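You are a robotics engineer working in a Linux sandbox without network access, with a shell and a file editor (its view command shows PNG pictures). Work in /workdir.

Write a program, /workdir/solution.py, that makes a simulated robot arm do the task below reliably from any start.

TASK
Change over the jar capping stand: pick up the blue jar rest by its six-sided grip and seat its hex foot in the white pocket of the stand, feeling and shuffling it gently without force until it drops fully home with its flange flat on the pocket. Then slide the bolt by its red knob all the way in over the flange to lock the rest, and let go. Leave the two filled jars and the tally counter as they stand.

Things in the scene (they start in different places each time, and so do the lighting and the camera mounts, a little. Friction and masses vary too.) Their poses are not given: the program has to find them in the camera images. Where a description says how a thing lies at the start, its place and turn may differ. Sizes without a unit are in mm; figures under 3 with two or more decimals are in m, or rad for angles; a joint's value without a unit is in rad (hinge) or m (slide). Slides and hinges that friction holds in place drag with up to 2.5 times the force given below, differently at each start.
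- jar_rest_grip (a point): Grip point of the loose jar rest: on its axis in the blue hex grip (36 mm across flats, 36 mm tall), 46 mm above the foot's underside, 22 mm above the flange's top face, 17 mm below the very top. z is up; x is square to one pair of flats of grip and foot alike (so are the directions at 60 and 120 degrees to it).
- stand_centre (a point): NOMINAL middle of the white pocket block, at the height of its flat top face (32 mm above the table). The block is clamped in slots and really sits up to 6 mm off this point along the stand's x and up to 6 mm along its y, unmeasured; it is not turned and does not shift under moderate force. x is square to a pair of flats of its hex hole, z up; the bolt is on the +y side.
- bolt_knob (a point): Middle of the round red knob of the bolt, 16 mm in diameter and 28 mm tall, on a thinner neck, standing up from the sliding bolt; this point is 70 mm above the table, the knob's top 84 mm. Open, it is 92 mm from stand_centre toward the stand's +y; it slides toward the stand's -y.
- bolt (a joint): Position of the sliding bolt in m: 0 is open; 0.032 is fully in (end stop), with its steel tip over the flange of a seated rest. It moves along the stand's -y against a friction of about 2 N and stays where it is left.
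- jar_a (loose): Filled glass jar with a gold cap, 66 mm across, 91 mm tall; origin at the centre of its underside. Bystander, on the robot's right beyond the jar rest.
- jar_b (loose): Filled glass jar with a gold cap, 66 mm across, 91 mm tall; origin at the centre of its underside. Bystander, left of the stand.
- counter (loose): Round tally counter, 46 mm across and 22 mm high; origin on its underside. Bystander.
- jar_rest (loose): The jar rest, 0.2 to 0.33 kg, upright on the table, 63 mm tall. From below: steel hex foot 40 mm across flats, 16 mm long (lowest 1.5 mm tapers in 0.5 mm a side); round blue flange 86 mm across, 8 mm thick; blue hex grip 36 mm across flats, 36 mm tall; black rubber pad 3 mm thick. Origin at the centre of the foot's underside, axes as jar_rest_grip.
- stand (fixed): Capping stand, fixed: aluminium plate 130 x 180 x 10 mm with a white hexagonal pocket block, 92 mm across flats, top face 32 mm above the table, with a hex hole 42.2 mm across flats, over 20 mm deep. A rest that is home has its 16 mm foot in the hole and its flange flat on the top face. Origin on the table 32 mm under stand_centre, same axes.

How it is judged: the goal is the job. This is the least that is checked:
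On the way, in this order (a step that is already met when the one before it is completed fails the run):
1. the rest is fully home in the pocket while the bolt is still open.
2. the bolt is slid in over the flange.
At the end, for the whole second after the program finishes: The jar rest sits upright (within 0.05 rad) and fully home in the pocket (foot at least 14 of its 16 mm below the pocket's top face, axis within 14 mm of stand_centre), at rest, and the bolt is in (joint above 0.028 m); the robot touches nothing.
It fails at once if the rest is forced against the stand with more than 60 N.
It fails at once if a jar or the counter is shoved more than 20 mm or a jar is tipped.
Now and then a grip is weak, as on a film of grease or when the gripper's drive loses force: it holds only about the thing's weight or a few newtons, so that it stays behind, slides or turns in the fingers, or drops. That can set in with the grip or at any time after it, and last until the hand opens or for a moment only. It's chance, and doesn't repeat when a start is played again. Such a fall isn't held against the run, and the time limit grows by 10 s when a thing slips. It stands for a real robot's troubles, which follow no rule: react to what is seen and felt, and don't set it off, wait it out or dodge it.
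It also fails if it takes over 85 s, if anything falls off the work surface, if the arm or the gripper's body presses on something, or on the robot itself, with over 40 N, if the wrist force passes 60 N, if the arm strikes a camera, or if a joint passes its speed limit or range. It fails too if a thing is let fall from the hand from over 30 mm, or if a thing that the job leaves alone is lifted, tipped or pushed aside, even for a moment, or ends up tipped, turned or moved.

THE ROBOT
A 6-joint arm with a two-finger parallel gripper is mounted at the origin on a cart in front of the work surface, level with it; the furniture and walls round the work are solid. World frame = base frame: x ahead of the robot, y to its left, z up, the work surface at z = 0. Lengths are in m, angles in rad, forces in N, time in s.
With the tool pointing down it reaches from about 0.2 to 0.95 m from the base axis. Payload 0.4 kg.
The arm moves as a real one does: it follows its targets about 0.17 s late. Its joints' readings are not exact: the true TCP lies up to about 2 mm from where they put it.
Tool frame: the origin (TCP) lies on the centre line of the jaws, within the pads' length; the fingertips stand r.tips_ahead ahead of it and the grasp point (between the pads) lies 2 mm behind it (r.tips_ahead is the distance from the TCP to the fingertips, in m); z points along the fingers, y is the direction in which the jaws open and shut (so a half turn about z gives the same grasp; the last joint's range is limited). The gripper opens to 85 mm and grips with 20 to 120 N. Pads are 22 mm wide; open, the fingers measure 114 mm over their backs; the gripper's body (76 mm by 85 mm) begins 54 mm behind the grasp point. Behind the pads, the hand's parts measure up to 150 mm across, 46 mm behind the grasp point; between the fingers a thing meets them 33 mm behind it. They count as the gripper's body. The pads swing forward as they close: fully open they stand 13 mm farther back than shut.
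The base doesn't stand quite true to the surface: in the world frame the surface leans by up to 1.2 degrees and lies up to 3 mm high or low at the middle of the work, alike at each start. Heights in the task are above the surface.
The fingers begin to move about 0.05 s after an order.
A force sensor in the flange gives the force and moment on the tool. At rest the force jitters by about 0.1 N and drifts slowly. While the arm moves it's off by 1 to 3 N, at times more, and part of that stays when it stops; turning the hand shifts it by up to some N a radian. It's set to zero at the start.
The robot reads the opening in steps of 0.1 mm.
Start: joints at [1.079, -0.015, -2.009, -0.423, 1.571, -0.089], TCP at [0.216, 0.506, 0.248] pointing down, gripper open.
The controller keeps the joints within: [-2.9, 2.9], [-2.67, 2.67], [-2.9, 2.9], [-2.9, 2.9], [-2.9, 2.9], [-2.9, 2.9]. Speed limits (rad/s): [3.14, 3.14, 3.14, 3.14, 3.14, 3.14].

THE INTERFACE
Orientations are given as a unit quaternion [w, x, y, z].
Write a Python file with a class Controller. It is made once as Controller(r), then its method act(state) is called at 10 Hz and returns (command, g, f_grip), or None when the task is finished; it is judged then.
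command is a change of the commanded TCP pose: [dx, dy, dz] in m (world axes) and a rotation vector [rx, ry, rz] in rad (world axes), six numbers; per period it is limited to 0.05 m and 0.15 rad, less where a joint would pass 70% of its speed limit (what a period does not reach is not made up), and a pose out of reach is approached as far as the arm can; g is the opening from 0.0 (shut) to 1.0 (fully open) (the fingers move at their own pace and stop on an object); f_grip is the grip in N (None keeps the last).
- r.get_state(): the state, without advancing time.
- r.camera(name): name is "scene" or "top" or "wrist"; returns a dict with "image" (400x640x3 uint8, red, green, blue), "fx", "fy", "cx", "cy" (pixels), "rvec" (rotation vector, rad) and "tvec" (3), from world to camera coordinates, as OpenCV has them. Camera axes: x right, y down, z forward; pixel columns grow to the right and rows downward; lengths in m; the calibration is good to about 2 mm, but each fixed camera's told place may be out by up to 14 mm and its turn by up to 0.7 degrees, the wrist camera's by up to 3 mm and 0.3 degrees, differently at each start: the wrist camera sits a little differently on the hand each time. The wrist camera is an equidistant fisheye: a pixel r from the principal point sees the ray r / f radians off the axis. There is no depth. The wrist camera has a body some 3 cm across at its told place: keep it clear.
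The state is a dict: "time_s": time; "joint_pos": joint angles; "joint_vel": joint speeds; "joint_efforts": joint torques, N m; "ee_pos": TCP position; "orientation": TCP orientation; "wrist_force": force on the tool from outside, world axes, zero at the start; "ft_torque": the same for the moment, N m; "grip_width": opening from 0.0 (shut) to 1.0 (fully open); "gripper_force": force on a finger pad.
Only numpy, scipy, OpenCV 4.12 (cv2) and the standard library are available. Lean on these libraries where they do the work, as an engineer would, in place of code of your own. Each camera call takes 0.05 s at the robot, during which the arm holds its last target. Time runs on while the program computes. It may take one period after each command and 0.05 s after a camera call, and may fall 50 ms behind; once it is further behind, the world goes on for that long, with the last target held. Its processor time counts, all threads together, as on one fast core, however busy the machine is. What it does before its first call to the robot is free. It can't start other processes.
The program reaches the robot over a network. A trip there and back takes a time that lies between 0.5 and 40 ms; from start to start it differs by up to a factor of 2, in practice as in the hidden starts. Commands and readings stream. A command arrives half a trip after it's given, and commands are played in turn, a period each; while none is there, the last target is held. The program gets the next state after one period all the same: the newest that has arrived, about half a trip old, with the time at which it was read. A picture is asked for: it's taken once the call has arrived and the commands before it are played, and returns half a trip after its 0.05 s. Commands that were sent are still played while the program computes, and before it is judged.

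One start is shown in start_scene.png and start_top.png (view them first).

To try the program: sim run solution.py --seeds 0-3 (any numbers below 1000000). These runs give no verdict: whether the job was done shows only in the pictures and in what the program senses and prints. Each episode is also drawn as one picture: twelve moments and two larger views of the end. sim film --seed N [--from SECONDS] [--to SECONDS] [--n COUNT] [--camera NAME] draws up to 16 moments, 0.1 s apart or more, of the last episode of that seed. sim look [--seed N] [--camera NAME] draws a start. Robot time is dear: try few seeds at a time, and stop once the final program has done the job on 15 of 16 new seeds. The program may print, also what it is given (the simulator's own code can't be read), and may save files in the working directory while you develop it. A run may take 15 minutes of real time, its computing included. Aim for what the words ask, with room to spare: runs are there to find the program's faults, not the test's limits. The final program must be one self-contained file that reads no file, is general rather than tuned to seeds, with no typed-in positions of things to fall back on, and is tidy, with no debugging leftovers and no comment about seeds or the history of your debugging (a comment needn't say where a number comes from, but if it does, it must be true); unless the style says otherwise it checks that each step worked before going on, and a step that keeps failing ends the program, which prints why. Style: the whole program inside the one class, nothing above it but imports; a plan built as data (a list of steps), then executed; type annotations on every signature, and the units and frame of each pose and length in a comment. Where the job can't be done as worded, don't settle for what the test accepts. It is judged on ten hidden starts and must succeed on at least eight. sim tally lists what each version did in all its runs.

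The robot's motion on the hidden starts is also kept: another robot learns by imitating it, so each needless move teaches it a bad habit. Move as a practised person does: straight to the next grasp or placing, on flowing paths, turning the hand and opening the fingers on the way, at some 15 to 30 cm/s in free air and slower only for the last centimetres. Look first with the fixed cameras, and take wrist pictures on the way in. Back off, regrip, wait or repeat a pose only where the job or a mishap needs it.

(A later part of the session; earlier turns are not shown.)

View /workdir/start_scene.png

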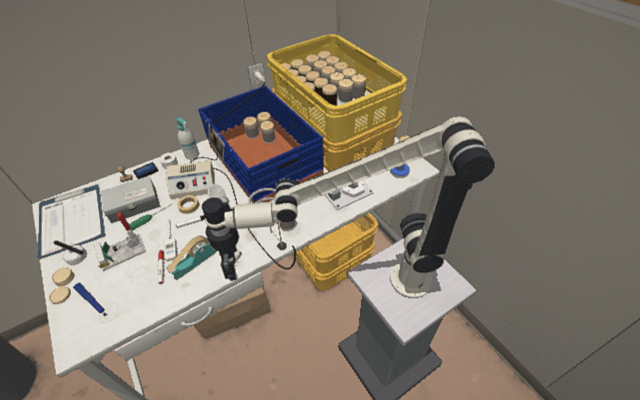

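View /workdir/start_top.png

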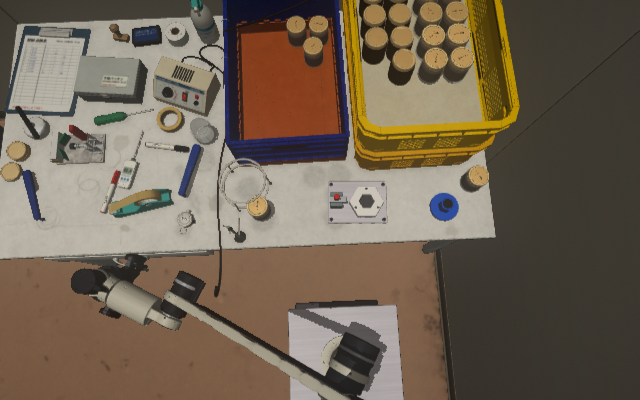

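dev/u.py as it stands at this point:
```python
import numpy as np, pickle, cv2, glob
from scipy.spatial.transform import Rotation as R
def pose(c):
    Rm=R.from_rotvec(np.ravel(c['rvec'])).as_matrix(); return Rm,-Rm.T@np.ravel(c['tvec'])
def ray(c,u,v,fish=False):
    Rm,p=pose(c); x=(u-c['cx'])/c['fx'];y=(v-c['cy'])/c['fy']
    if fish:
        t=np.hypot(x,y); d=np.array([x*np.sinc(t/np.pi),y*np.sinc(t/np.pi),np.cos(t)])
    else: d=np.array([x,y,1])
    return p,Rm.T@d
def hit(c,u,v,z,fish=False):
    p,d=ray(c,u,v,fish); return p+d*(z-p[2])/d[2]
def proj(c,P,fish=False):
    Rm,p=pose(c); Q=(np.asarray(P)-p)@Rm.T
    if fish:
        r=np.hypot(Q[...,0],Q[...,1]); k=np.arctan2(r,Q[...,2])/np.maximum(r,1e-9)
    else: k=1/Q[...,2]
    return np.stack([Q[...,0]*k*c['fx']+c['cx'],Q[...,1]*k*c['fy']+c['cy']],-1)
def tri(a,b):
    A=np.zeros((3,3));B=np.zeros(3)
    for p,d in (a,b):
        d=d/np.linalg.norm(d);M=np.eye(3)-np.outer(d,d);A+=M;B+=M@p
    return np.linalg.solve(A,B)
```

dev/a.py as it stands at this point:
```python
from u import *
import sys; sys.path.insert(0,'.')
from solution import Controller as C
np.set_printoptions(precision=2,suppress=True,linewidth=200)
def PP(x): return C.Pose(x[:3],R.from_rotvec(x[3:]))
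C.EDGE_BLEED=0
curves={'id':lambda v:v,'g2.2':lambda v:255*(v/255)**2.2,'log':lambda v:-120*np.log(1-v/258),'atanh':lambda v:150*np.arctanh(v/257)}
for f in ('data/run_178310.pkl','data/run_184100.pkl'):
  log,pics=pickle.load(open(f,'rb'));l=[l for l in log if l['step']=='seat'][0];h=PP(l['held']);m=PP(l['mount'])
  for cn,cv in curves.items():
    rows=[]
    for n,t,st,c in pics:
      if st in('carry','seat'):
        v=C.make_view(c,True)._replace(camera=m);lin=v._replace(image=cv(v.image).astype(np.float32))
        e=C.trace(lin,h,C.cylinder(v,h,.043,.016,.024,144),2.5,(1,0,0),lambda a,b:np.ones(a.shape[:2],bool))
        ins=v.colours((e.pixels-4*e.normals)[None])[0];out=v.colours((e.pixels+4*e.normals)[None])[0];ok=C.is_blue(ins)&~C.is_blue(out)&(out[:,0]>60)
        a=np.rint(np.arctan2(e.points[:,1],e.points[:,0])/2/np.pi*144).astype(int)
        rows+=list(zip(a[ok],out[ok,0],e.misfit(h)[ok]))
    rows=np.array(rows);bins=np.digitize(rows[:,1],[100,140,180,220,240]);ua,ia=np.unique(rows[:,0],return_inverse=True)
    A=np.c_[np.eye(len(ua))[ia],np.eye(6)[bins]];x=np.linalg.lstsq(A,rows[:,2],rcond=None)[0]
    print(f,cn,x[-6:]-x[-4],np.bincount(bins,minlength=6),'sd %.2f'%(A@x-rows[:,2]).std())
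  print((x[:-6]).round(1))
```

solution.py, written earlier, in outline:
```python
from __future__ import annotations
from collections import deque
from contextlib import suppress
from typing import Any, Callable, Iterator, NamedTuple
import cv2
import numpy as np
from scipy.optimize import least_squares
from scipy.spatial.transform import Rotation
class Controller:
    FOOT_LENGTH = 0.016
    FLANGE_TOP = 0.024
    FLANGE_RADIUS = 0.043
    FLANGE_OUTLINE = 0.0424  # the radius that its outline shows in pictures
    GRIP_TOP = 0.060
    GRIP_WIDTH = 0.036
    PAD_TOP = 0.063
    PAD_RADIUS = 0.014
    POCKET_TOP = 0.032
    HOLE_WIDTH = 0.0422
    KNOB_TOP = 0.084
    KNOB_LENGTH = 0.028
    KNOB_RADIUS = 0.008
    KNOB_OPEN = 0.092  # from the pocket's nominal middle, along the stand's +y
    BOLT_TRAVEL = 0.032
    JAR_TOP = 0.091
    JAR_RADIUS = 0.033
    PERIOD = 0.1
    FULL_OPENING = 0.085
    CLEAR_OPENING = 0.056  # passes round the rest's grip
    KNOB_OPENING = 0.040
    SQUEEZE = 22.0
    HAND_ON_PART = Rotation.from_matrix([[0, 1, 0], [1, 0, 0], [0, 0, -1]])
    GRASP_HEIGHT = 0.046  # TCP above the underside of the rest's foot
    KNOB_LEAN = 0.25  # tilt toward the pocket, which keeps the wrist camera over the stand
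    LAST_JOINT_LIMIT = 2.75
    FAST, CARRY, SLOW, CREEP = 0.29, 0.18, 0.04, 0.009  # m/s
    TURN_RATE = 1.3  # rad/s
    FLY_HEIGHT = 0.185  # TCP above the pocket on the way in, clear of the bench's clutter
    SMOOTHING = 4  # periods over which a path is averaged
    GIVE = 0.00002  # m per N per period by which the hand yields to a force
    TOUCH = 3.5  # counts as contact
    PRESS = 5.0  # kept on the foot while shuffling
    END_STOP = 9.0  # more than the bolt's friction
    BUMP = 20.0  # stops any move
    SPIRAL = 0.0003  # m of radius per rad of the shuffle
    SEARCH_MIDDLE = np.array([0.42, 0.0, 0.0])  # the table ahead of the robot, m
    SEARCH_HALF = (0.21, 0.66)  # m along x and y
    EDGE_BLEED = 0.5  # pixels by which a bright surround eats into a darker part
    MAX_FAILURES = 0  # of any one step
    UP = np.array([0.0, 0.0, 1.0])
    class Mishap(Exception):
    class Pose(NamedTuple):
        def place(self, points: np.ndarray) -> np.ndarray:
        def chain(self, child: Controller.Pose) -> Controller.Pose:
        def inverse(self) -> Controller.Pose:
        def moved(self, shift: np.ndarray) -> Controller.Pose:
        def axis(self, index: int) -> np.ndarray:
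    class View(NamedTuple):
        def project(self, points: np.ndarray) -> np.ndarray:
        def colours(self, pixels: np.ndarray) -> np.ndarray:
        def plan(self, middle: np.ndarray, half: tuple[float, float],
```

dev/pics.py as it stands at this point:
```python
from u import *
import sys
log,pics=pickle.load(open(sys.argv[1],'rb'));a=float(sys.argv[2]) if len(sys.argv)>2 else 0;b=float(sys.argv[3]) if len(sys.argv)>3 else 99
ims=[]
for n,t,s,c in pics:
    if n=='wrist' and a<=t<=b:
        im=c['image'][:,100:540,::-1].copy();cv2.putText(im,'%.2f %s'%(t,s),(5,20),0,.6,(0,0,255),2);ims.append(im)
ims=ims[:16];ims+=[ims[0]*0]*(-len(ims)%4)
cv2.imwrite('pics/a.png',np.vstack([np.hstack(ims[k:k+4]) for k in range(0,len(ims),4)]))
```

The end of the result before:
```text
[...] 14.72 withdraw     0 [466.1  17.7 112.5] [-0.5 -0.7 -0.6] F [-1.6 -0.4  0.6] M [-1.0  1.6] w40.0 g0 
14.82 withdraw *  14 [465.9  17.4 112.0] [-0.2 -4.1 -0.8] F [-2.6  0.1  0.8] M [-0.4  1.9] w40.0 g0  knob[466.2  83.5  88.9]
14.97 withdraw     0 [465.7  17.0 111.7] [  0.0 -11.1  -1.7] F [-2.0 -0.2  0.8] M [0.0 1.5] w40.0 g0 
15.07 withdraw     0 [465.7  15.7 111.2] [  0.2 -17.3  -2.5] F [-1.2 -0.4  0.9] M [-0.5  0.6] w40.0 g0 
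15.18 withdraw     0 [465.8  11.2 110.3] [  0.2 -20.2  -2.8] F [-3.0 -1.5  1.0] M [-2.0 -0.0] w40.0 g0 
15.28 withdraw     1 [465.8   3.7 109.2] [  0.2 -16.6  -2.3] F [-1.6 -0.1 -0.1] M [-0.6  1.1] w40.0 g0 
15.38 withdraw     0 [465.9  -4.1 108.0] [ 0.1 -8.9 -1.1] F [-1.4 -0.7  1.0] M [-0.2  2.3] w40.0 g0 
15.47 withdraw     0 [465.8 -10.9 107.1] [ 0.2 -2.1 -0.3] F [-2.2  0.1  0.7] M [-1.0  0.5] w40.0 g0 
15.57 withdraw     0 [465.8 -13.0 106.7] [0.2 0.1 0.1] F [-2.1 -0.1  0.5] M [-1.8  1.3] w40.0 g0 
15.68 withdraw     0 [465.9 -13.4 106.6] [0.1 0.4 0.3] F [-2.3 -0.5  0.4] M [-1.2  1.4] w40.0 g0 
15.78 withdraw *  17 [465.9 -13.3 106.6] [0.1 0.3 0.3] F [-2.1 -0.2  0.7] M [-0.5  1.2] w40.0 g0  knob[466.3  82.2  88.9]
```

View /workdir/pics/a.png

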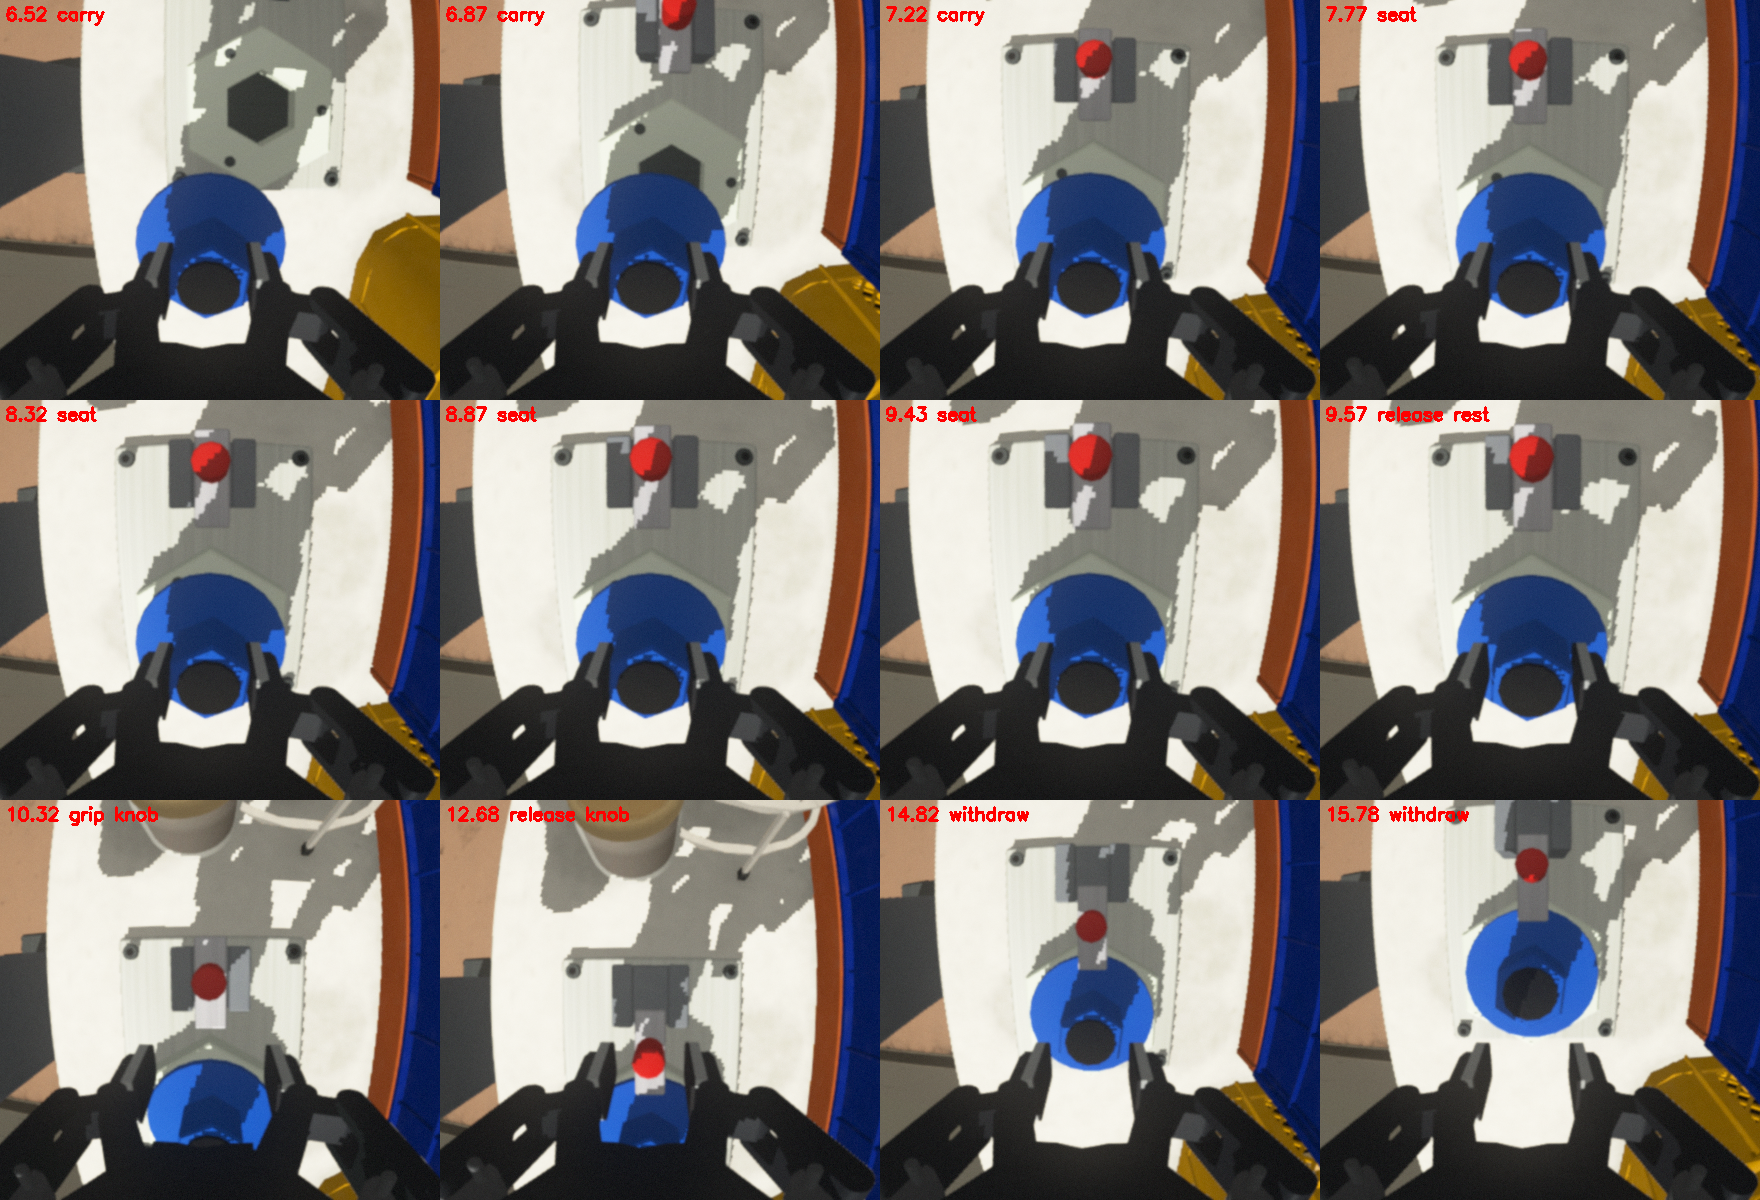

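```bash
cd /workdir; cat > dev/a.py <<'E'
from u import *
import sys; sys.path.insert(0,'.')
from solution import Controller as C
np.set_printoptions(precision=1,suppress=True,linewidth=250)
log,pics=pickle.load(open('data/run_180114.pkl','rb'))
def PP(x): return C.Pose(x[:3],R.from_rotvec(x[3:]))
pk=PP(log[-1]['pocket']);o=[]
for n,t,s,c in pics:
    if n=='wrist' and any(abs(t-x)<.02 for x in (7.22,9.57,10.32,12.68,14.82,15.78)):
        v=C.make_view(c,True)
        ys,xs=np.mgrid[.125:.02:-.0002,-.03:.03:.0002]
        Pw=pk.place(np.stack([xs,ys,0*xs+.016],-1).reshape(-1,3)).reshape(*xs.shape,3)
        im=v.colours(v.project(Pw))[...,::-1].astype(np.uint8).copy()
        for y in range(30,125,10): cv2.line(im,(0,(125-y)*5),(300,(125-y)*5),(0,200,0),1);cv2.putText(im,str(y),(0,(125-y)*5),0,.4,(0,0,0))
        o.append(im)
top=np.hstack(o);o=[];yaws=np.radians(np.arange(0,60,3.))
for n,t,s,c in pics:
    if n=='wrist' and any(abs(t-x)<.02 for x in (2.91,3.26,3.61,3.96,5.11,9.57)):
        l=[l for l in log if l['st']['time_s']==t][0];v=C.make_view(c,True);r=C.fit_rest(v,PP(l['rest']))
        r=C.Pose(r.position,R.identity());print(t,C.flat_scores(v,r,yaws))
        u,w=v.project(r.place(np.array([0,0,.042]))).astype(int)
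        o.append(cv2.resize(np.clip(v.image[w-50:w+50,u-50:u+50,::-1]*1.5,0,255).astype(np.uint8),(600,600),interpolation=cv2.INTER_CUBIC))
cv2.imwrite('pics/a.png',np.vstack([top,np.hstack(o[:3]),np.hstack(o[3:])]))
E
python3 dev/a.py
```

View /workdir/pics/a.png

```text
2.9083 [2.7 2.7 2.7 2.7 2.8 2.8 2.8 2.8 2.7 2.6 2.5 2.5 2.4 2.4 2.6 2.6 2.7 2.7 2.6 2.7]
3.2583 [2.3 2.2 2.1 2.2 2.2 2.2 2.2 2.2 2.2 2.2 2.3 2.4 2.3 2.5 2.6 2.7 2.7 2.7 2.5 2.3]
3.6083 [2.1 2.  1.9 1.8 1.7 1.6 1.7 1.7 1.6 1.6 1.7 1.7 1.8 2.  2.2 2.4 2.5 2.3 2.4 2.2]
3.9583 [2.  2.  1.8 1.8 1.6 1.6 1.7 1.6 1.7 1.7 1.7 1.7 1.9 2.  2.3 2.4 2.5 2.4 2.3 2.2]
5.1083 [1.6 1.5 1.6 1.6 1.4 1.4 1.3 1.5 1.4 1.4 1.5 1.6 1.9 1.9 2.  2.2 2.1 2.2 2.1 2. ]
9.575 [1.9 2.  1.9 1.6 1.3 1.4 1.6 1.5 1.4 1.3 1.4 1.5 1.6 1.7 2.  2.  2.2 2.3 2.5 2.3]
```

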